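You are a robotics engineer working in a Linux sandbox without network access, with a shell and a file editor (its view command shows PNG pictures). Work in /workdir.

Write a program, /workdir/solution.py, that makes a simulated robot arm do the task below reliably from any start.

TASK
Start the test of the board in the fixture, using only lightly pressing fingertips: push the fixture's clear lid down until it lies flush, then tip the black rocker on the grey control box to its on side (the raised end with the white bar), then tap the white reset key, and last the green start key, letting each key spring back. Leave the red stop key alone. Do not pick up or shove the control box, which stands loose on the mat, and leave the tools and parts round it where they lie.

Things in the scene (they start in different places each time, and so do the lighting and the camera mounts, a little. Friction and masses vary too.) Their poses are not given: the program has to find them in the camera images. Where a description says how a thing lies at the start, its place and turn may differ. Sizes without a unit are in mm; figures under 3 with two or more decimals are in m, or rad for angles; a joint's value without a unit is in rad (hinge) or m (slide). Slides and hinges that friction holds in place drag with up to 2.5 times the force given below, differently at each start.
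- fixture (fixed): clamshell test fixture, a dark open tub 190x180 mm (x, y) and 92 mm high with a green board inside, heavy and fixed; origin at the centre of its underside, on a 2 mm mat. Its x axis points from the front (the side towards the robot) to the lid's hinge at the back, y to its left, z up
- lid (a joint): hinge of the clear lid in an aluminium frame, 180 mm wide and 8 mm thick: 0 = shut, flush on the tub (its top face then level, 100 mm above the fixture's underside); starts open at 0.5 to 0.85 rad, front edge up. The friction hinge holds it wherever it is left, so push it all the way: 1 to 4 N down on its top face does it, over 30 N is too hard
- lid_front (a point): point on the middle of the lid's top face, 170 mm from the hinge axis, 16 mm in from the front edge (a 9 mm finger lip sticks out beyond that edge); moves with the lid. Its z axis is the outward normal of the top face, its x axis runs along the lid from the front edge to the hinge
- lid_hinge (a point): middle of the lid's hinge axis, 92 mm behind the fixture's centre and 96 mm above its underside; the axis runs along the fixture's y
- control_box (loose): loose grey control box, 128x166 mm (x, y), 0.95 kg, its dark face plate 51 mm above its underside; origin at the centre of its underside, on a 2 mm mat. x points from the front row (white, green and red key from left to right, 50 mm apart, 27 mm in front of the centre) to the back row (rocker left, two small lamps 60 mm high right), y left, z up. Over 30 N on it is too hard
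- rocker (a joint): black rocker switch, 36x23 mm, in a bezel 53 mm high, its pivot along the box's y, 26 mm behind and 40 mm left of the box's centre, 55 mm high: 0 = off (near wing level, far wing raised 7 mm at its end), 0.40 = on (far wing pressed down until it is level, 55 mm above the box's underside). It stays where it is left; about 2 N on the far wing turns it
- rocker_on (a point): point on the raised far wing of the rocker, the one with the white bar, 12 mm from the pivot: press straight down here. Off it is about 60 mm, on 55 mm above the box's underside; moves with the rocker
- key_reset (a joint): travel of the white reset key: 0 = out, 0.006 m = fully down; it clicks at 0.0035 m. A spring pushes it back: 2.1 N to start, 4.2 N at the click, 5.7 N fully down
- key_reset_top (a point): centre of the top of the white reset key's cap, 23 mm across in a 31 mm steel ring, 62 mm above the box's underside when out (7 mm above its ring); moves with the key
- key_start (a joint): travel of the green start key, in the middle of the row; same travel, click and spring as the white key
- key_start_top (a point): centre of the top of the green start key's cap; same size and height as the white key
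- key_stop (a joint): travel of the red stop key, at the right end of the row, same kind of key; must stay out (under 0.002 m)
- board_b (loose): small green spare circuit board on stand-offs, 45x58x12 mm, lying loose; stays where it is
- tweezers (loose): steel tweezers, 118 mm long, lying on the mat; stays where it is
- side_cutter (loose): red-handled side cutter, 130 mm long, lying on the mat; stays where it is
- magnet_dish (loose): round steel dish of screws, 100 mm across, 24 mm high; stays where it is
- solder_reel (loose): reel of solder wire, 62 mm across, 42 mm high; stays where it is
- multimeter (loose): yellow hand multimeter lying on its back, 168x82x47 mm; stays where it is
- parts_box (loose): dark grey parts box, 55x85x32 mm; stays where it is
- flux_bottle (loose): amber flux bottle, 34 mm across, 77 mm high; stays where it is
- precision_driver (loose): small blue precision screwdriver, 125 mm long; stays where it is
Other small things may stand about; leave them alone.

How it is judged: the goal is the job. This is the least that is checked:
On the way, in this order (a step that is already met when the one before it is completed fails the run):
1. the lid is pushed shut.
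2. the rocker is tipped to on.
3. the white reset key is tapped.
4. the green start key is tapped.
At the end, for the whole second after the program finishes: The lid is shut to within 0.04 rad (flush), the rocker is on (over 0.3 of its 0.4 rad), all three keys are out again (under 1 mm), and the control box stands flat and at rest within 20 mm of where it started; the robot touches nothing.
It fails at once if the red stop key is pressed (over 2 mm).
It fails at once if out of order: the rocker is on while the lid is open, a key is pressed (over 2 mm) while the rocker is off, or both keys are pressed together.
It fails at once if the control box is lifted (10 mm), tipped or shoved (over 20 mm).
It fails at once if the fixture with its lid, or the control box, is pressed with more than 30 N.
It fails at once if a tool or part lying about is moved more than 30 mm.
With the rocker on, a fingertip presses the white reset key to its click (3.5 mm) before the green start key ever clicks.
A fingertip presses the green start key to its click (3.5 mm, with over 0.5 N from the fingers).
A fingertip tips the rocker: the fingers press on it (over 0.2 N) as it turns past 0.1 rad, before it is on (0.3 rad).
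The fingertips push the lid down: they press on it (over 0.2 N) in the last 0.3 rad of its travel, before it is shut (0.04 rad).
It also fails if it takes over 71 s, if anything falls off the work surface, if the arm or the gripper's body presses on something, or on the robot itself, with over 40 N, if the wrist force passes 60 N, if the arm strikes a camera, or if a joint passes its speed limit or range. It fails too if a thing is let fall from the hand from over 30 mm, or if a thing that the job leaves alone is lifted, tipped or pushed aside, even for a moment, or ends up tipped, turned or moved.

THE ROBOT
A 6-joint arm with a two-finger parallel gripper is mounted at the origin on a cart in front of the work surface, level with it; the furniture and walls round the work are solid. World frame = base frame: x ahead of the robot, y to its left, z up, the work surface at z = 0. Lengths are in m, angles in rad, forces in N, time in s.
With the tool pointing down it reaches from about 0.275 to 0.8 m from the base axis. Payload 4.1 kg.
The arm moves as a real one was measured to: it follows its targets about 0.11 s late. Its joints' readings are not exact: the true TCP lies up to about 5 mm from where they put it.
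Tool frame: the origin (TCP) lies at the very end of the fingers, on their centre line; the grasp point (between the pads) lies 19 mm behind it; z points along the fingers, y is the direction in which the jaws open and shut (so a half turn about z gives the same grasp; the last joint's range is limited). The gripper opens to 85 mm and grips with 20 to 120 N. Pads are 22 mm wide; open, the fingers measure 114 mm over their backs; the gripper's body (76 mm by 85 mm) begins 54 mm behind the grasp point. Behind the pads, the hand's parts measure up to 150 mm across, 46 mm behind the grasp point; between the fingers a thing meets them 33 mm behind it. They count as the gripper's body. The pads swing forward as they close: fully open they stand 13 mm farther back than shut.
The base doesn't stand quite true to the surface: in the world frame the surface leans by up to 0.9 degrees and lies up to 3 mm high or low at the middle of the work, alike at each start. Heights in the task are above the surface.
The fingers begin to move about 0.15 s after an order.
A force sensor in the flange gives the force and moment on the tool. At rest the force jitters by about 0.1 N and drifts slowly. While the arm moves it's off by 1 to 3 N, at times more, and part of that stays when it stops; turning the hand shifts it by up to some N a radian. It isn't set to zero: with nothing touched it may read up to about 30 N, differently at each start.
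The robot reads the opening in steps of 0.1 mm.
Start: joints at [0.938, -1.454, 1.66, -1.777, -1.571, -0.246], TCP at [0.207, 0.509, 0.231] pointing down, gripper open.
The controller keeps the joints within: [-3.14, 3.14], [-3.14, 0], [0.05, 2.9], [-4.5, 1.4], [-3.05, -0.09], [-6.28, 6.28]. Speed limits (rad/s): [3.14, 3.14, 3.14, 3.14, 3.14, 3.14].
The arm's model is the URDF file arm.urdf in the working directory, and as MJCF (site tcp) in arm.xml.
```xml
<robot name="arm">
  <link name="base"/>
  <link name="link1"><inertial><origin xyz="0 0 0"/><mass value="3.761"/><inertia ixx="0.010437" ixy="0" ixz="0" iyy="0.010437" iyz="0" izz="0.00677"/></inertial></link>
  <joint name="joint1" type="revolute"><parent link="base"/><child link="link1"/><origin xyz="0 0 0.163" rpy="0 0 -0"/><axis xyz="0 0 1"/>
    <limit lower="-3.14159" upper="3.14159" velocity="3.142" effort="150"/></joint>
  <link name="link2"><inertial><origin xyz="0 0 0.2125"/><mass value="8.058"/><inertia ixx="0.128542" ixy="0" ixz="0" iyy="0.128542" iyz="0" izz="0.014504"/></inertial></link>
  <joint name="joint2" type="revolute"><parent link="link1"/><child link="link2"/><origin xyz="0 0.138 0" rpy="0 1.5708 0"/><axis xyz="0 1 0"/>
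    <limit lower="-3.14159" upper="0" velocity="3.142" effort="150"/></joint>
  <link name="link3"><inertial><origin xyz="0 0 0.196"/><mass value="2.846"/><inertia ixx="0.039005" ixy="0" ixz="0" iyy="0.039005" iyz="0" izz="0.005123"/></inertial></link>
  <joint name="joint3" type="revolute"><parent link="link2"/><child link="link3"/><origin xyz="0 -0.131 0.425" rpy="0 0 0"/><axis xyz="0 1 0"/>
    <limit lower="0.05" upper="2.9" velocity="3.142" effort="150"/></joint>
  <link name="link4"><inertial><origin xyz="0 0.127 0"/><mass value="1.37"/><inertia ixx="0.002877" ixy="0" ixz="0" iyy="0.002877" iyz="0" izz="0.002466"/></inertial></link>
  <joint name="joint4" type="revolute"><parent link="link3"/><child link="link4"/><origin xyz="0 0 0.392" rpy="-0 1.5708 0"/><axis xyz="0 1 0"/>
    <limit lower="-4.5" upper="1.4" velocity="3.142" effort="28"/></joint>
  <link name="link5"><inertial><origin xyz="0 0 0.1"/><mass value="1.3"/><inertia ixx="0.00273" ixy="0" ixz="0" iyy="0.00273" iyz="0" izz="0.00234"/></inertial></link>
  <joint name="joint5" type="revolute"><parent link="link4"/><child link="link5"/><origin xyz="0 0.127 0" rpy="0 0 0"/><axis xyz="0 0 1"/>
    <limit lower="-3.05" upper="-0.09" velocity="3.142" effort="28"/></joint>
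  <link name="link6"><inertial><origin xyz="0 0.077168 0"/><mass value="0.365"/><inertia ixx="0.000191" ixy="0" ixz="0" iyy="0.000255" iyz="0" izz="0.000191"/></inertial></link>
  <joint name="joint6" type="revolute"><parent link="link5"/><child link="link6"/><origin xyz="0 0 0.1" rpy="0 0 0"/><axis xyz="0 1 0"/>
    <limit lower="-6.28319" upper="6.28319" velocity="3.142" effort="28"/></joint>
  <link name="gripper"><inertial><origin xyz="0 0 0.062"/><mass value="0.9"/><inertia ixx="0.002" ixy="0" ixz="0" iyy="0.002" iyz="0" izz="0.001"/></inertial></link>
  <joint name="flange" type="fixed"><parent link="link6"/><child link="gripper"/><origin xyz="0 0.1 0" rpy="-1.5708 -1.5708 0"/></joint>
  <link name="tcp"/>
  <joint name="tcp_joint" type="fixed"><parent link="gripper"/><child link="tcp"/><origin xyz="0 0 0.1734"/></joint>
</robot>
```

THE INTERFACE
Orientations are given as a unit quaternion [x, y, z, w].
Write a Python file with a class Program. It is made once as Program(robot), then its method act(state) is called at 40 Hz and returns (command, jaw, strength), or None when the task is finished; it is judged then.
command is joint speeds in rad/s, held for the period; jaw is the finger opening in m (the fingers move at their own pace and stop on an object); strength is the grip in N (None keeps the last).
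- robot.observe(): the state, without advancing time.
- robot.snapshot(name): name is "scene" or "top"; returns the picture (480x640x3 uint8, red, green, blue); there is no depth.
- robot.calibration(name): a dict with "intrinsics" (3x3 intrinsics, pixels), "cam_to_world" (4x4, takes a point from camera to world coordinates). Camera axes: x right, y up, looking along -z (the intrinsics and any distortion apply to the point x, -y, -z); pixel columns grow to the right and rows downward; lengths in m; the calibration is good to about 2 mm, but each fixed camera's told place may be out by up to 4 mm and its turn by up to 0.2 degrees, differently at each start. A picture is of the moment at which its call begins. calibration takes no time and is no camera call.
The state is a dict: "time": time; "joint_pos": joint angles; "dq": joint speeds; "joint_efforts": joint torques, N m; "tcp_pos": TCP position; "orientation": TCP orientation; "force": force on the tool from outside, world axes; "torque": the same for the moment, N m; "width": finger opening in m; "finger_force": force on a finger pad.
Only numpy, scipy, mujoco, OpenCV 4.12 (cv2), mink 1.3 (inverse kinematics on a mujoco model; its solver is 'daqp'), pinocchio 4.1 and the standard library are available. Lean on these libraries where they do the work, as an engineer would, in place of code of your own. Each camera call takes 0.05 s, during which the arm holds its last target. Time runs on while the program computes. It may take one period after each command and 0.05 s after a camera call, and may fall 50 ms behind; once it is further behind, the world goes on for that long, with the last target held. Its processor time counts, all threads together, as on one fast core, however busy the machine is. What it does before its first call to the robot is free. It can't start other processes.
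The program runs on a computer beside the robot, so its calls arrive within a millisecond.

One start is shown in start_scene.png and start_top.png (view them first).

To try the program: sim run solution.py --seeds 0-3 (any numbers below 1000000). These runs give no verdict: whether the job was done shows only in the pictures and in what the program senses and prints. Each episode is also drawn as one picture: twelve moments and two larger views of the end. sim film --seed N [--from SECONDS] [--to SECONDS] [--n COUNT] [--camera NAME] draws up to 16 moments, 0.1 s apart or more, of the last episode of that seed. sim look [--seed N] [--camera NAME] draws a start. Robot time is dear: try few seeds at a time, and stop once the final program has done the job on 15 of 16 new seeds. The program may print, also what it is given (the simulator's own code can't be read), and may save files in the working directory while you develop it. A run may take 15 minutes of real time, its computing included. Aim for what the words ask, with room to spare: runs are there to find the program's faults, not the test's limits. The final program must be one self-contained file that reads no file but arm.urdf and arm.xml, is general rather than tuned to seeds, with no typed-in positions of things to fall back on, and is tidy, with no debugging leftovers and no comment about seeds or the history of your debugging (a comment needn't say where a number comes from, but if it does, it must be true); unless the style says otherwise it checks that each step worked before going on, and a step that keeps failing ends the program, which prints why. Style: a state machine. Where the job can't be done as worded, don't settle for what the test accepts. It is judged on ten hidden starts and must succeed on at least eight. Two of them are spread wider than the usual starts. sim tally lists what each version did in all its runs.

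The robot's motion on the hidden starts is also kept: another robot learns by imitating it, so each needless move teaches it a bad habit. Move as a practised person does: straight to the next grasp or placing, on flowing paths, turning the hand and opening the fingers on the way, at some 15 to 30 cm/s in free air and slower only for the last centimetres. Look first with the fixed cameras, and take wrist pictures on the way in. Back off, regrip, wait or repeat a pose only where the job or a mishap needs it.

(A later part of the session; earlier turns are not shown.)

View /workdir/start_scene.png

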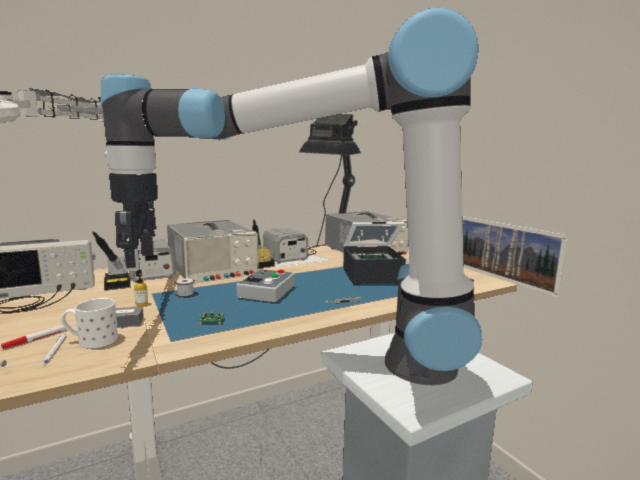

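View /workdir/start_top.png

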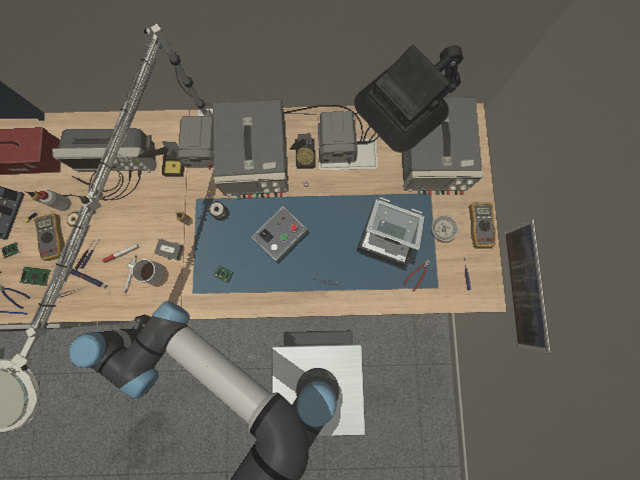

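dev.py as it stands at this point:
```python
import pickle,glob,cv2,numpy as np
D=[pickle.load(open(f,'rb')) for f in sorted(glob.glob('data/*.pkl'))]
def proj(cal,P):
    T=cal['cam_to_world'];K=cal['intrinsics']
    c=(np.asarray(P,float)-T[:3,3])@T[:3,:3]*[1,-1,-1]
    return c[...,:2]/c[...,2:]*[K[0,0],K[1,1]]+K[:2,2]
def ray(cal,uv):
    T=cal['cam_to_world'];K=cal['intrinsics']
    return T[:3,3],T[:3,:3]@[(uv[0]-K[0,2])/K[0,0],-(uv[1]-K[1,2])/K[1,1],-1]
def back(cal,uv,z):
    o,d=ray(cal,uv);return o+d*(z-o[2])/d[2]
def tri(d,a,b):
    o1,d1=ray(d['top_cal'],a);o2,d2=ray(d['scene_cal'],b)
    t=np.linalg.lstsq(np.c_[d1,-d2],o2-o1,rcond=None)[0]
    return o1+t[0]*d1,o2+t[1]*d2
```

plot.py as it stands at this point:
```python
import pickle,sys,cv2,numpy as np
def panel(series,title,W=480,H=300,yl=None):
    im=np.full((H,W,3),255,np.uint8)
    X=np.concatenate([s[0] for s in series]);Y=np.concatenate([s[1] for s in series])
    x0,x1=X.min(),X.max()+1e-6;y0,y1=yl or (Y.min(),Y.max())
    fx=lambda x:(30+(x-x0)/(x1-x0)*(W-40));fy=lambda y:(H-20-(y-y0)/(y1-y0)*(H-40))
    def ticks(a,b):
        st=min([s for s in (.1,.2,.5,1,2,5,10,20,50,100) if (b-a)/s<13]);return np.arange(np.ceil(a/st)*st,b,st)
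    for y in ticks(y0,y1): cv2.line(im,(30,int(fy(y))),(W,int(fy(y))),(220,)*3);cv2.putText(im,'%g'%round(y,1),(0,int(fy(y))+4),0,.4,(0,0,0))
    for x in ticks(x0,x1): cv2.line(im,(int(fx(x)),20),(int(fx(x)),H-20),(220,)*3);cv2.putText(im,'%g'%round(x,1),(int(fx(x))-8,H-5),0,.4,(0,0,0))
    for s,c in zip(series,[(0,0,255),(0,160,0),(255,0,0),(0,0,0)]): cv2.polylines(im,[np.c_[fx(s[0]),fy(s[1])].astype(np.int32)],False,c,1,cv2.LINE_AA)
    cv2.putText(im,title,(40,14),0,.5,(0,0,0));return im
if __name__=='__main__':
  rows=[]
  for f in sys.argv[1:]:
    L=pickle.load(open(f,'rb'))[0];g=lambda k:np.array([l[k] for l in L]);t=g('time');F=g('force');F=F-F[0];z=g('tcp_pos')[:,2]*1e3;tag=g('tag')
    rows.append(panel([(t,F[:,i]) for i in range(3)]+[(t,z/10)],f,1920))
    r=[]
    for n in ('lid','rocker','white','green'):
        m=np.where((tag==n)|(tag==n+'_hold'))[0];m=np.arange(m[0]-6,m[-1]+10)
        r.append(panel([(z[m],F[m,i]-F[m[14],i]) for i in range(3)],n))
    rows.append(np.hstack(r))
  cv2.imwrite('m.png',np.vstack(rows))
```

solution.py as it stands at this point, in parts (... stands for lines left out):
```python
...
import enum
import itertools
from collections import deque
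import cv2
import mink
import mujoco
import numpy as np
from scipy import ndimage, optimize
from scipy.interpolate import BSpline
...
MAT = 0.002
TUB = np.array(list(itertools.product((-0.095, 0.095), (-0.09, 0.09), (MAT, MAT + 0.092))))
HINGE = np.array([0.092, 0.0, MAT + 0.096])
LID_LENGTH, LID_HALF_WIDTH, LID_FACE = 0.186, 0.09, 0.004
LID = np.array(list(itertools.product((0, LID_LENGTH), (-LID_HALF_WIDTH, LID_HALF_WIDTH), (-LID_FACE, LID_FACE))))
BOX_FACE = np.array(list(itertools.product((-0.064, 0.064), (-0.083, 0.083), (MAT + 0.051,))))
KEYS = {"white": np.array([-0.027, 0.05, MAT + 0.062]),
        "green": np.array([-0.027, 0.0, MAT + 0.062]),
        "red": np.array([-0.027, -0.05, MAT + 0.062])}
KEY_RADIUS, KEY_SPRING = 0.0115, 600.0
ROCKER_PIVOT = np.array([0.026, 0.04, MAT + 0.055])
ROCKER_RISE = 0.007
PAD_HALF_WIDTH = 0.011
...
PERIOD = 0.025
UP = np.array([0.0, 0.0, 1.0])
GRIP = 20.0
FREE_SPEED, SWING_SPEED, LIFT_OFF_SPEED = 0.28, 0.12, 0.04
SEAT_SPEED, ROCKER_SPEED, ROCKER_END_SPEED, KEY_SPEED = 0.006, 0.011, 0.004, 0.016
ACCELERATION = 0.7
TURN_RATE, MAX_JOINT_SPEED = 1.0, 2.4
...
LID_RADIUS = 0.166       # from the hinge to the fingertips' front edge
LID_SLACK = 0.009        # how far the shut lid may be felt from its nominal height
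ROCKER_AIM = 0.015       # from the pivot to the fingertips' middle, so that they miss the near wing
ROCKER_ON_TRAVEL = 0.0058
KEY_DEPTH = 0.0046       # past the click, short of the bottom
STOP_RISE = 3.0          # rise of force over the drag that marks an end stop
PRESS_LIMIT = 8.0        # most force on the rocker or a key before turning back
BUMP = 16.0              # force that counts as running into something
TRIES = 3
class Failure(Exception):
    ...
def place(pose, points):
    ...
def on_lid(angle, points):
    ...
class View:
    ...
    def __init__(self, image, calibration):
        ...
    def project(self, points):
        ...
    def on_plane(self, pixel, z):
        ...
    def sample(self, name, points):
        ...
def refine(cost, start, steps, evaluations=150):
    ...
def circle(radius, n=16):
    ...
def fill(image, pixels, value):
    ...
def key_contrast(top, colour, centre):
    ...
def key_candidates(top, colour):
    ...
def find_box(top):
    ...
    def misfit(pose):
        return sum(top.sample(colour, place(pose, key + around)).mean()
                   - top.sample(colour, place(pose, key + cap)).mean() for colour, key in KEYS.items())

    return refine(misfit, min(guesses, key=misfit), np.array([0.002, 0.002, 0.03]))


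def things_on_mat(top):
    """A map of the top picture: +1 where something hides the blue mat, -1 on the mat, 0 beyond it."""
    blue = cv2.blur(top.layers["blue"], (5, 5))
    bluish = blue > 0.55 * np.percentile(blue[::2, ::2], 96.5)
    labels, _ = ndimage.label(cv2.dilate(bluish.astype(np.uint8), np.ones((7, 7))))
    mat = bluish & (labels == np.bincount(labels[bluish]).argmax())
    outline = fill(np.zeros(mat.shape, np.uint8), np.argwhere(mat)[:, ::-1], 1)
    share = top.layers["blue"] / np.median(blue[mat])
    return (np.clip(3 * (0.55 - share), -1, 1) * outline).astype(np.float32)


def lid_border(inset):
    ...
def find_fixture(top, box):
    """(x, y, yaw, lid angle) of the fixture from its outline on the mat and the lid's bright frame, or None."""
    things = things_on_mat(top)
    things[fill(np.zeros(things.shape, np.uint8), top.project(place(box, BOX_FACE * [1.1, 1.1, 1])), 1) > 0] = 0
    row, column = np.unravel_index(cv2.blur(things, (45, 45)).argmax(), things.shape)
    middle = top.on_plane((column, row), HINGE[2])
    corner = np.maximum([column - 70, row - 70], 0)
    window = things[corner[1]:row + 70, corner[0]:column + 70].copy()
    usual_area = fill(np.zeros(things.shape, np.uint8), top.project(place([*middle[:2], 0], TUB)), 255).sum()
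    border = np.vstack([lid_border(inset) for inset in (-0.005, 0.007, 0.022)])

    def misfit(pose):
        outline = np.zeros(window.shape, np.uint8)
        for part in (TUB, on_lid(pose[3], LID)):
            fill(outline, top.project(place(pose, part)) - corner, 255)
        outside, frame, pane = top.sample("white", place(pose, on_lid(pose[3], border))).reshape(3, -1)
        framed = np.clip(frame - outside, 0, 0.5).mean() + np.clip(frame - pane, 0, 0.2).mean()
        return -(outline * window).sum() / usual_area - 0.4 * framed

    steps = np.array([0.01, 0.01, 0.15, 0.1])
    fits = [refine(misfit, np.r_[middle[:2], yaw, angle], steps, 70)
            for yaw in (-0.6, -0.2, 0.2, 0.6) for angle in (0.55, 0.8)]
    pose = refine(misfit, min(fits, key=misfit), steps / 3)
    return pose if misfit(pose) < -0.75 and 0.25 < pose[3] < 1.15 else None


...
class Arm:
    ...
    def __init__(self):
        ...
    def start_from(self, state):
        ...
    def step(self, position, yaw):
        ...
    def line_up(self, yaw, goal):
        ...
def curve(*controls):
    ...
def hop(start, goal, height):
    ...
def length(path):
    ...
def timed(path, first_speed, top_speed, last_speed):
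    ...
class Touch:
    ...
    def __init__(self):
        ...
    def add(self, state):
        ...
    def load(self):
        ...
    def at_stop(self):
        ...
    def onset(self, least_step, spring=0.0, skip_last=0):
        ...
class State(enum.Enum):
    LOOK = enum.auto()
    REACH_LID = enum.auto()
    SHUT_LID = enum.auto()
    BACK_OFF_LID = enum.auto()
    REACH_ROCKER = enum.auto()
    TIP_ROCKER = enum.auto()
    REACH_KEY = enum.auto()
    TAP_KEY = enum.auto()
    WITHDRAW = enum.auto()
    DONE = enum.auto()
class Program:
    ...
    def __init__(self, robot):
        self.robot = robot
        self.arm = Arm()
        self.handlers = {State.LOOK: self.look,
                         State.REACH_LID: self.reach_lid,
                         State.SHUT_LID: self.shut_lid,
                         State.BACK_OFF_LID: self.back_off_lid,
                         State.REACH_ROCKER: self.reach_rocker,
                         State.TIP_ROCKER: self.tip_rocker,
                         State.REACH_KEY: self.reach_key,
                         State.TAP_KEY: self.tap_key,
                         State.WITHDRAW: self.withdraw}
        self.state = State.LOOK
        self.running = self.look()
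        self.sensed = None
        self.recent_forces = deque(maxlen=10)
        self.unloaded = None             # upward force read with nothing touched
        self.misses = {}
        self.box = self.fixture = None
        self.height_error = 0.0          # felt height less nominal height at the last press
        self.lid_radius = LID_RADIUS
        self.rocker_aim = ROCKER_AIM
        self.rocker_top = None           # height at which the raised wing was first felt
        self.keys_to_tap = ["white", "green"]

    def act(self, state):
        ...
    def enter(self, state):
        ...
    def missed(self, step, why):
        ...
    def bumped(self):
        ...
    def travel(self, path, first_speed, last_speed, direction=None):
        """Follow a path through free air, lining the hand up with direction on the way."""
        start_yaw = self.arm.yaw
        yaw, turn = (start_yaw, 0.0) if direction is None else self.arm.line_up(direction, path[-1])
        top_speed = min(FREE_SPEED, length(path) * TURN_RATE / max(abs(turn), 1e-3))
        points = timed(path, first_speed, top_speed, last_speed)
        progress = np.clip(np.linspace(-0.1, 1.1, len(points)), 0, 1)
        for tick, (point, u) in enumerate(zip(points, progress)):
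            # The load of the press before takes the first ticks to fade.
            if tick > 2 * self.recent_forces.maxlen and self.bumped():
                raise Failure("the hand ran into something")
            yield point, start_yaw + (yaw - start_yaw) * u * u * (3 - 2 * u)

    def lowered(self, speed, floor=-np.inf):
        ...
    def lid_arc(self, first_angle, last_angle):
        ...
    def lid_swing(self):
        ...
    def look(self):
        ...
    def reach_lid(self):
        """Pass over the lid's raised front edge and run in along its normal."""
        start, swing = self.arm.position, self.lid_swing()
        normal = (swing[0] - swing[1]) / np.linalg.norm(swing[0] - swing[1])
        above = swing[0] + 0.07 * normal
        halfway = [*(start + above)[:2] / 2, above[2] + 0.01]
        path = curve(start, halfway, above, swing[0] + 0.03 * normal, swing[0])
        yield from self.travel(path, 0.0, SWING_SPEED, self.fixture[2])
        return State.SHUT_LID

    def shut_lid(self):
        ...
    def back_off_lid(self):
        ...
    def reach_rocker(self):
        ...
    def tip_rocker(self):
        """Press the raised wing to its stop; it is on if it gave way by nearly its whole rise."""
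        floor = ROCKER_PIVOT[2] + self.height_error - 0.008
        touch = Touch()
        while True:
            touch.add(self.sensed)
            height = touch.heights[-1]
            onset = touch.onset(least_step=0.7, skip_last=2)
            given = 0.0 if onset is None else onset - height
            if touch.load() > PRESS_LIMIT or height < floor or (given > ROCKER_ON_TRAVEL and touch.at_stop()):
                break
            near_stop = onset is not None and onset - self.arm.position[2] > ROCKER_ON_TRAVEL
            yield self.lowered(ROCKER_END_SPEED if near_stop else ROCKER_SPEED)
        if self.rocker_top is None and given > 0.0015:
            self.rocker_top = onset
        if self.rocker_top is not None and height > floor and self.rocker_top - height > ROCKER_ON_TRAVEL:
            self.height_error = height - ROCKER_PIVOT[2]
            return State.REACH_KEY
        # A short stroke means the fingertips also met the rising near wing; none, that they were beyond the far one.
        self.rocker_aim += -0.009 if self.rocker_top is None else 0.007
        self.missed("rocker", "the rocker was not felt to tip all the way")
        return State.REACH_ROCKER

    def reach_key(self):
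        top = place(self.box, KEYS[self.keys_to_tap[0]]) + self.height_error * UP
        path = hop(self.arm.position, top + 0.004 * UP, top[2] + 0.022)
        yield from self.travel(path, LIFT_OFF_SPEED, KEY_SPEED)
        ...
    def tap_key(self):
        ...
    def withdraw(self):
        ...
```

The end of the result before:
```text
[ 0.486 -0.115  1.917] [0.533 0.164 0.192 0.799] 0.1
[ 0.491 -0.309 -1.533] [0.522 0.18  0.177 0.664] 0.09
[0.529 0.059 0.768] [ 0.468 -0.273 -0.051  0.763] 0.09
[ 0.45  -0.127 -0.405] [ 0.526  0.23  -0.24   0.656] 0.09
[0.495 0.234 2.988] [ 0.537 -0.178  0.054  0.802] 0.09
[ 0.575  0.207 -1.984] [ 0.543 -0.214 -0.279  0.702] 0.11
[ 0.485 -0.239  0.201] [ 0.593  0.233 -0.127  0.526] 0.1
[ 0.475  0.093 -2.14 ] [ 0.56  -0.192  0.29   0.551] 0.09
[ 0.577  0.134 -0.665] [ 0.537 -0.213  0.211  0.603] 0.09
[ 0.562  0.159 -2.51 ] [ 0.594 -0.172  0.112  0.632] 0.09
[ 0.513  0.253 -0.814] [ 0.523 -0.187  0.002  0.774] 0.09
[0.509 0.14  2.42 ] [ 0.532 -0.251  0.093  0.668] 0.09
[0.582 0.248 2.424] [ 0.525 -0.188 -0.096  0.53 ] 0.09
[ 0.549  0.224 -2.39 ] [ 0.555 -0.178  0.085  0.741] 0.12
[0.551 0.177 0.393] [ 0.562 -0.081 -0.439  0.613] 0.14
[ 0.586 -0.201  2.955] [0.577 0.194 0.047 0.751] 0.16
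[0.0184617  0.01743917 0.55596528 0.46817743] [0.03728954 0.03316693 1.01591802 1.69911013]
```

```bash
cd /workdir; python - <<'E'
s=open('solution.py').read()
s=s.replace('''    pose = refine(misfit, min(fits, key=misfit), steps / 3)
''','''    # Seen from above, a lower lid looks much like a fixture standing nearer, so try along that valley too.
    valley = np.array([-0.012, 0.0, 0.0, 0.1])
    fits = [refine(misfit, min(fits, key=misfit) + k * valley, steps / 3) for k in (-1, 0, 1)]
    pose = min(fits, key=misfit)
''')
s=s.replace("tick > 2 * self.recent_forces.maxlen","tick > 6")
open('solution.py','w').write(s)
E
cat > robust.py <<'E'
from dev import *
from solution import *
import time
rng=np.random.default_rng(0)
for d in D:
    t=time.process_time();v=View(d['top'],d['top_cal']);b=find_box(v);f=find_fixture(v,b);t=time.process_time()-t;E=[]
    for k in range(8):
        im=(d['top']*rng.uniform(.6,1.3)*rng.uniform(.88,1.12,3)+rng.normal(0,2,d['top'].shape)).clip(0,255).astype(np.uint8)
        v=View(im,d['top_cal']);b2=find_box(v);f2=None if b2 is None else find_fixture(v,b2)
        if f2 is None: print('none',b2);continue
        E.append(np.r_[b2-b,f2-f])
    print(f.round(3),np.abs(E).max(0).round(3),round(t,2))
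E
python robust.py; rm logs/*; cat solution.py logger.py > t2.py; sim run t2.py --seeds 0-3
sed -i "s/for n in ('lid','rocker','white','green')/for n in ('SHUT_LID','TIP_ROCKER','TAP_KEYwhite','TAP_KEYgreen')/; s/m=np.arange(m\[0\]-6,m\[-1\]+10)/m=np.arange(max(m[0],m[-1]-70),m[-1]+12)/; s/F\[m\[14\],i\]/F[m[-1],i]/; s/W=480,H=300/W=480,H=230/" plot.py; python plot.py logs/*
```

View /workdir/m.png

```text
[0.533 0.164 0.192 0.799] [0.    0.    0.004 0.    0.001 0.006 0.002] 0.19
[0.522 0.18  0.177 0.664] [0.    0.    0.005 0.007 0.002 0.014 0.05 ] 0.16
[ 0.467 -0.272 -0.06   0.763] [0.    0.    0.004 0.001 0.001 0.012 0.009] 0.16
[ 0.526  0.23  -0.239  0.656] [0.    0.    0.006 0.001 0.001 0.004 0.004] 0.16
none [0.49531332 0.23355648 2.99185824]
[ 0.537 -0.178  0.054  0.802] [0.    0.    0.003 0.005 0.001 0.006 0.033] 0.16
[ 0.545 -0.215 -0.277  0.682] [0.    0.    0.005 0.01  0.003 0.004 0.069] 0.11
[ 0.581  0.233 -0.112  0.625] [0.    0.    0.003 0.    0.001 0.007 0.005] 0.1
[ 0.56  -0.192  0.29   0.551] [0.    0.    0.005 0.    0.    0.005 0.004] 0.13
none [ 0.57681356  0.13428193 -0.65660247]
[ 0.537 -0.213  0.211  0.603] [0.    0.    0.006 0.    0.001 0.007 0.006] 0.12
[ 0.594 -0.173  0.119  0.626] [0.    0.    0.003 0.007 0.001 0.004 0.047] 0.12
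[ 0.523 -0.187  0.002  0.774] [0.    0.    0.006 0.004 0.001 0.014 0.022] 0.11
[ 0.532 -0.251  0.095  0.668] [0.    0.    0.01  0.004 0.    0.017 0.027] 0.11
none [0.58234285 0.24841051 2.42435496]
[ 0.525 -0.188 -0.094  0.531] [0.    0.    0.001 0.    0.001 0.003 0.005] 0.11
[ 0.555 -0.178  0.085  0.741] [0.    0.    0.005 0.001 0.001 0.006 0.003] 0.11
[ 0.562 -0.081 -0.439  0.613] [0.    0.    0.006 0.    0.    0.005 0.001] 0.11
[0.577 0.194 0.047 0.751] [0.    0.    0.003 0.008 0.001 0.005 0.048] 0.11
seed 0: ran (13.07 s, 0.12 s of it while the program computed)
  peaks (forces smoothed over 0.04 s; joint_speed as a share of its limit): {'wrist_N': 7.98, 'joint_speed': 0.35}
  printed:
    logs/0.4863.pkl [ 0.486 -0.115  1.917] [0.533 0.164 0.192 0.799]
seed 1: ran (14.59 s, 0.07 s of it while the program computed)
  peaks (forces smoothed over 0.04 s; joint_speed as a share of its limit): {'wrist_N': 9.02, 'joint_speed': 0.24}
  printed:
    logs/0.5293.pkl [0.529 0.059 0.768] [ 0.467 -0.272 -0.06   0.763]
seed 2: ran (13.52 s, 0.12 s of it while the program computed)
  peaks (forces smoothed over 0.04 s; joint_speed as a share of its limit): {'wrist_N': 8.95, 'joint_speed': 0.26}
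  printed:
    logs/0.4906.pkl [ 0.491 -0.309 -1.533] [0.522 0.18  0.177 0.664]
seed 3: ran (13.09 s, 0.14 s of it while the program computed)
  peaks (forces smoothed over 0.04 s; joint_speed as a share of its limit): {'wrist_N': 7.78, 'joint_speed': 0.23}
  printed:
    logs/0.4501.pkl [ 0.45  -0.127 -0.405] [ 0.526  0.23  -0.239  0.656]
seed 0 drawn, picture: /workdir/pics/film_22_0.png
seed 1 drawn, picture: /workdir/pics/film_22_1.png
seed 2 drawn, picture: /workdir/pics/film_22_2.png
seed 3 drawn, picture: /workdir/pics/film_22_3.png
4 run
```

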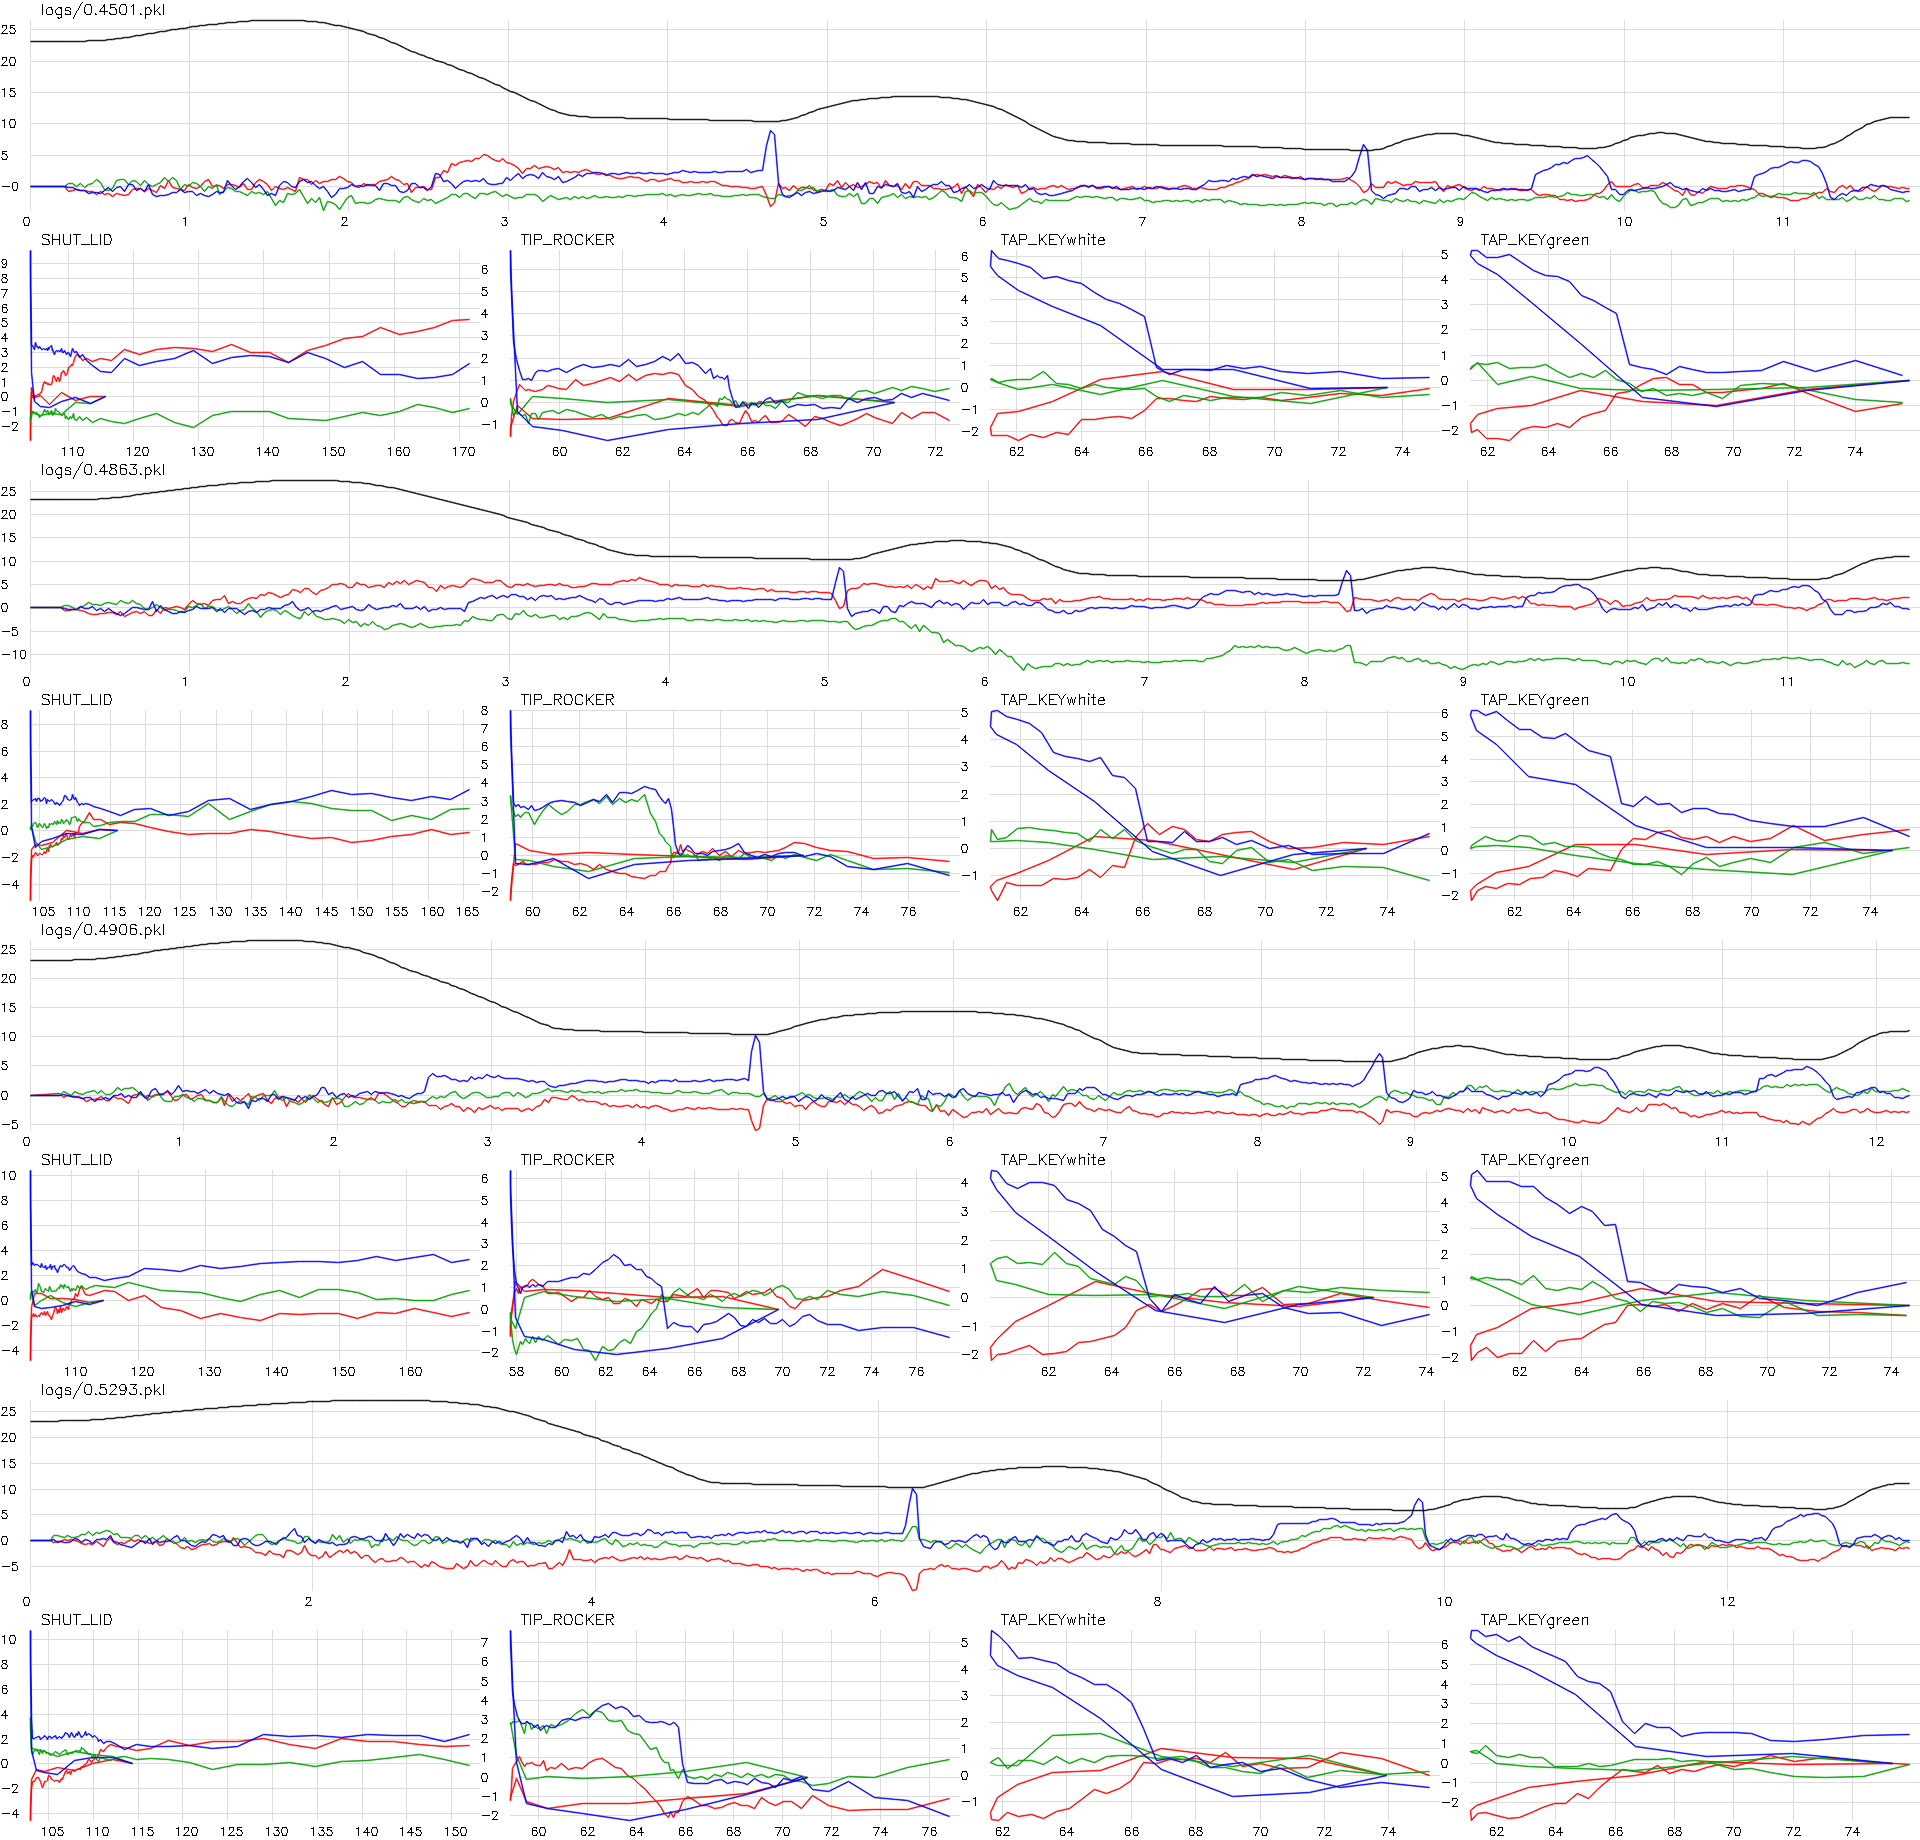

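```bash
cd /workdir; python - <<'E'
s=open('solution.py').read()
def rep(a,b):
    global s
    assert a in s,a
    s=s.replace(a,b)
rep('''def things_on_mat(top):
    """A map of the top picture: +1 where something hides the blue mat, -1 on the mat, 0 beyond it."""
    blue = cv2.blur(top.layers["blue"], (5, 5))
''','''def things_on_mat(top, box):
    """A map of the top picture: +1 where something hides the blue mat, -1 on it, 0 beyond it and on the box."""
    on_box = fill(np.zeros(top.layers["blue"].shape, np.uint8), top.project(place(box, BOX_FACE)), 1)
    tint = np.median(top.layers["blue"][on_box > 0])
    blue = cv2.blur(top.layers["blue"] - tint, (5, 5))
''')
rep('''    share = top.layers["blue"] / np.median(blue[mat])
''','''    outline[cv2.dilate(on_box, np.ones((5, 5))) > 0] = 0
    share = (top.layers["blue"] - tint) / np.median(blue[mat])
''')
rep('''    things = things_on_mat(top)
    things[fill(np.zeros(things.shape, np.uint8), top.project(place(box, BOX_FACE * [1.1, 1.1, 1])), 1) > 0] = 0
''','''    things = things_on_mat(top, box)
''')
a=s.index('        if self.rocker_top is None and given');b=s.index('        self.missed("rocker"')
s=s[:a]+'''        if self.rocker_top is None and given > 0.0015:
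            self.rocker_top = onset
        full_stroke = self.rocker_top is not None and self.rocker_top - height > ROCKER_ON_TRAVEL
        wing_level = self.rocker_stop is not None and abs(height - self.rocker_stop) < 0.0006
        if height > floor and (full_stroke or wing_level):
            self.height_error = height - ROCKER_PIVOT[2]
            return State.REACH_KEY
        if self.rocker_top is None and height < level - 0.001:
            # The fingertips came down beyond the far wing.
            self.rocker_aim, self.rocker_stop = min(self.rocker_aim, ROCKER_AIM) - 0.009, None
        else:
            # The rising near wing may have met the fingertips. If not, they will stop as high farther out.
            self.rocker_aim, self.rocker_stop = self.rocker_aim + 0.007, height
'''+s[b:]
rep('''        floor = ROCKER_PIVOT[2] + self.height_error - 0.008
''','''        level = ROCKER_PIVOT[2] + self.height_error
        floor = level - 0.008
''')
rep('''        self.keys_to_tap = [''','''        self.rocker_stop = None          # height at which a doubtful stroke on it ended
        self.keys_to_tap = [''')
rep("above = swing[0] + 0.07","above = swing[0] + 0.075")
open('solution.py','w').write(s)
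E
python robust.py; cp solution.py keep.py
echo ABS; sed -i 's/np.clip(frame - outside, 0, 0.5)/np.minimum(np.abs(frame - outside), 0.5)/' solution.py; python robust.py; cp keep.py solution.py
echo W; sed -i 's/0.4 \* framed/0.8 * framed/' solution.py; python robust.py; cp keep.py solution.py
```

```text
[0.533 0.164 0.192 0.799] [0.    0.    0.004 0.    0.001 0.007 0.002] 0.12
[0.522 0.18  0.177 0.664] [0.    0.    0.005 0.007 0.002 0.005 0.048] 0.1
[ 0.468 -0.273 -0.05   0.76 ] [0.    0.    0.004 0.004 0.001 0.014 0.024] 0.17
[ 0.526  0.23  -0.239  0.656] [0.    0.    0.006 0.    0.001 0.005 0.004] 0.1
[ 0.537 -0.178  0.054  0.802] [0.    0.    0.004 0.005 0.001 0.006 0.032] 0.1
[ 0.546 -0.215 -0.276  0.677] [0.    0.    0.005 0.01  0.003 0.005 0.073] 0.1
[ 0.581  0.233 -0.112  0.625] [0.    0.    0.003 0.013 0.001 0.01  0.102] 0.13
[ 0.56  -0.192  0.291  0.552] [0.    0.    0.005 0.    0.    0.001 0.003] 0.13
[ 0.537 -0.213  0.208  0.605] [0.    0.    0.009 0.001 0.    0.008 0.007] 0.15
[ 0.596 -0.172  0.107  0.615] [0.    0.    0.003 0.004 0.001 0.024 0.03 ] 0.1
[ 0.523 -0.187  0.005  0.774] [0.    0.    0.006 0.003 0.    0.014 0.022] 0.11
[ 0.533 -0.251  0.095  0.667] [0.    0.    0.01  0.004 0.001 0.019 0.028] 0.1
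[ 0.525 -0.188 -0.097  0.527] [0.    0.    0.001 0.    0.    0.004 0.009] 0.17
[ 0.554 -0.178  0.086  0.744] [0.    0.    0.005 0.001 0.001 0.008 0.007] 0.17
[ 0.562 -0.081 -0.442  0.613] [0.    0.    0.006 0.    0.    0.006 0.002] 0.13
[0.577 0.194 0.047 0.75 ] [0.    0.    0.003 0.005 0.    0.007 0.034] 0.11
ABS
[0.538 0.164 0.188 0.764] [0.    0.    0.004 0.005 0.001 0.003 0.035] 0.13
[0.522 0.18  0.171 0.668] [0.    0.    0.005 0.006 0.001 0.003 0.042] 0.15
[ 0.47  -0.273 -0.048  0.746] [0.    0.    0.004 0.    0.001 0.002 0.003] 0.11
[ 0.532  0.229 -0.246  0.608] [0.    0.    0.006 0.    0.    0.01  0.004] 0.1
[ 0.537 -0.178  0.057  0.799] [0.    0.    0.004 0.005 0.001 0.003 0.031] 0.11
[ 0.542 -0.214 -0.274  0.706] [0.    0.    0.005 0.    0.    0.004 0.003] 0.1
[ 0.58   0.233 -0.113  0.625] [0.    0.    0.003 0.013 0.001 0.01  0.102] 0.1
[ 0.56  -0.192  0.293  0.554] [0.    0.    0.005 0.    0.    0.006 0.004] 0.11
[ 0.537 -0.213  0.208  0.604] [0.    0.    0.009 0.001 0.001 0.01  0.004] 0.1
[ 0.594 -0.172  0.114  0.633] [0.    0.    0.003 0.    0.    0.01  0.002] 0.11
[ 0.523 -0.187  0.004  0.771] [0.    0.    0.006 0.    0.001 0.001 0.003] 0.11
[ 0.534 -0.25   0.11   0.662] [0.    0.    0.01  0.005 0.001 0.024 0.027] 0.11
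[ 0.525 -0.188 -0.095  0.535] [0.    0.    0.001 0.    0.    0.002 0.005] 0.1
[ 0.555 -0.177  0.086  0.74 ] [0.    0.    0.005 0.001 0.    0.003 0.005] 0.11
[ 0.562 -0.081 -0.436  0.614] [0.    0.    0.006 0.    0.    0.006 0.005] 0.11
[0.578 0.194 0.042 0.746] [0.    0.    0.003 0.    0.001 0.005 0.002] 0.1
W
[0.532 0.163 0.189 0.802] [0.    0.    0.004 0.    0.001 0.004 0.002] 0.12
[0.515 0.179 0.175 0.717] [0.    0.    0.005 0.    0.001 0.004 0.002] 0.1
[ 0.464 -0.272 -0.05   0.786] [0.    0.    0.004 0.001 0.001 0.01  0.006] 0.1
[ 0.525  0.23  -0.242  0.659] [0.    0.    0.006 0.    0.    0.003 0.003] 0.11
[ 0.531 -0.179  0.056  0.838] [0.    0.    0.004 0.    0.    0.002 0.002] 0.11
[ 0.535 -0.213 -0.276  0.755] [0.    0.    0.005 0.    0.001 0.004 0.003] 0.11
[ 0.58   0.233 -0.116  0.628] [0.    0.    0.003 0.    0.001 0.007 0.005] 0.1
[ 0.559 -0.193  0.294  0.56 ] [0.    0.    0.005 0.    0.    0.002 0.005] 0.1
[ 0.536 -0.213  0.211  0.611] [0.    0.    0.009 0.    0.    0.003 0.003] 0.11
[ 0.585 -0.173  0.119  0.695] [0.    0.    0.003 0.017 0.001 0.003 0.115] 0.11
[ 0.517 -0.188 -0.004  0.806] [0.    0.    0.006 0.    0.001 0.003 0.002] 0.11
[ 0.528 -0.251  0.117  0.698] [0.    0.    0.01  0.    0.001 0.004 0.004] 0.1
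[ 0.525 -0.188 -0.096  0.536] [0.    0.    0.001 0.001 0.    0.003 0.009] 0.11
[ 0.549 -0.179  0.083  0.777] [0.    0.    0.005 0.    0.001 0.004 0.007] 0.12
[ 0.561 -0.081 -0.44   0.616] [0.    0.    0.006 0.    0.    0.005 0.002] 0.11
[0.571 0.194 0.05  0.787] [0.    0.    0.003 0.015 0.001 0.011 0.089] 0.15
```

```bash
cd /workdir; python - <<'E'
import pickle,glob,numpy as np
from solution import *
alt={'0.4906':[0.515,0.179,0.175,0.717],'0.5293':[0.464,-0.272,-0.05,0.786],'0.4501':[0.525,0.23,-0.242,0.659],'0.4863':[0.532,0.163,0.189,0.802]}
for f in sorted(glob.glob('logs/*')):
    L,b,fx=pickle.load(open(f,'rb'));i0=[l['tag'] for l in L].index('SHUT_LID')
    print(f)
    for l in L[i0-2:i0+18]:
        o=[]
        for p in (fx,alt[f[5:11]]):
            c=place([0,0,-p[2]],l['tcp_pos']-[p[0],p[1],.002])-HINGE-[.011,0,0];o.append(c@[np.sin(p[3]),0,np.cos(p[3])]-.004)
        print(np.round(np.array(o)*1e3,1),(l['force']-L[i0]['force']).round(1),end=' | ')
    print()
E
```

```text
logs/0.4501.pkl
[34.6 34.8] [0.6 0.3 0.9] | [31.  31.1] [0.1 0.2 0.9] | [27.1 27.3] [0. 0. 0.] | [23.2 23.4] [-0.6  0.8 -0.2] | [19.5 19.7] [-0.4  0.9  0.1] | [16.  16.2] [-1.9  0.5  1.2] | [12.7 12.8] [-1.1  0.2  1.2] | [9.5 9.7] [-1.2 -0.1  0.6] | [6.4 6.6] [-1.1  0.6  0.5] | [3.4 3.5] [-1.5  0.3  0.1] | [0.3 0.5] [-1.4  0.5  0.8] | [-2.6 -2.4] [ 0.4 -0.1  2.9] | [-5.4 -5.3] [0.4 0.1 2.7] | [-8.3 -8.2] [1.5 0.4 1.5] | [-11.3 -11.1] [1.2 0.8 1.7] | [-14.3 -14.1] [2.7 1.3 1.3] | [-17.2 -17.1] [2.4 1.3 0.5] | [-20.2 -20. ] [2.9 0.8 1. ] | [-23.1 -23. ] [3.  1.3 1.5] | [-26.1 -25.9] [3.1 1.4 1.7] | 
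logs/0.4863.pkl
[34.7 34.7] [1.2 0.9 0.5] | [31.1 31. ] [1.  0.5 1. ] | [27.2 27.2] [0. 0. 0.] | [23.4 23.3] [-0.   0.   0.4] | [19.7 19.6] [-0.8  0.2  0.5] | [16.2 16.2] [0.4 0.2 0.8] | [12.9 12.9] [-0.3  0.4  0.5] | [9.7 9.7] [0.3 0.4 0.6] | [6.6 6.6] [0.5 0.4 0.6] | [3.6 3.6] [0.2 0.7 0.6] | [0.6 0.5] [-0.1  0.3  0.6] | [-2.4 -2.5] [0.4 1.5 0.1] | [-5.3 -5.4] [1.5 1.3 1.9] | [-8.2 -8.3] [1.9 2.3 2.2] | [-11.1 -11.2] [1.6 1.8 2.5] | [-14.1 -14.1] [1.5 1.8 2.9] | [-17.1 -17.1] [1.1 1.6 2.8] | [-20.  -20.1] [0.9 1.4 3.1] | [-23.  -23.1] [1.  1.5 3.3] | [-26. -26.] [1.4 2.4 2.8] | 
logs/0.4906.pkl
[35.1 31.2] [ 1.  -0.5  0.4] | [31.2 27.4] [ 0.6 -0.5  0.1] | [27.3 23.4] [0. 0. 0.] | [23.3 19.5] [-0.4 -0.3 -0.3] | [19.6 15.7] [-0.9  0.  -0.2] | [16.  12.2] [-0.8 -0.5 -0.5] | [12.7  8.8] [-0.2 -0.5 -0.6] | [9.5 5.6] [-0.3 -0.1 -0.1] | [6.4 2.5] [-0.  -0.2  0.1] | [ 3.3 -0.6] [-0.  -0.3  0.2] | [ 0.2 -3.7] [-0.  -0.4  0.6] | [-2.7 -6.6] [-0.6  0.1  2.9] | [-5.6 -9.6] [-0.6  0.6  3.6] | [ -8.6 -12.5] [-0.6  0.2  3.1] | [-11.6 -15.5] [-1.4  0.6  3.1] | [-14.6 -18.5] [-0.8  0.4  3.3] | [-17.7 -21.5] [-0.7  0.9  2.9] | [-20.7 -24.5] [-0.3  1.3  2.6] | [-23.7 -27.5] [-0.8  1.4  2.5] | [-26.7 -30.5] [-0.8  0.6  2.3] | 
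logs/0.5293.pkl
[33.5 32.1] [-0.4 -0.2  0.5] | [30.2 28.8] [-0.4 -0.3  0.4] | [26.7 25.2] [0. 0. 0.] | [23.  21.6] [ 0.  -0.2  0. ] | [19.4 18. ] [ 0.1  0.  -0.3] | [16.  14.5] [-0.9  0.5  0.4] | [12.7 11.3] [-0.9 -0.   0.1] | [9.6 8.1] [-0.4  0.4  0.9] | [6.5 5. ] [0.2 0.6 1. ] | [3.5 2. ] [-0.4  1.1  0.5] | [ 0.5 -1. ] [0.9 0.6 2.6] | [-2.4 -3.9] [2.6 0.7 1.7] | [-5.4 -6.8] [0.9 0.6 1.9] | [-8.3 -9.8] [0.7 0.4 1.4] | [-11.3 -12.8] [0.8 0.1 2. ] | [-14.3 -15.7] [0.5 0.6 1.1] | [-17.3 -18.7] [ 0.6 -0.2  0.7] | [-20.2 -21.7] [0.7 0.2 0.6] | [-23.2 -24.6] [0.2 0.1 1.6] | [-26.1 -27.6] [0.7 0.3 1.5] |
```

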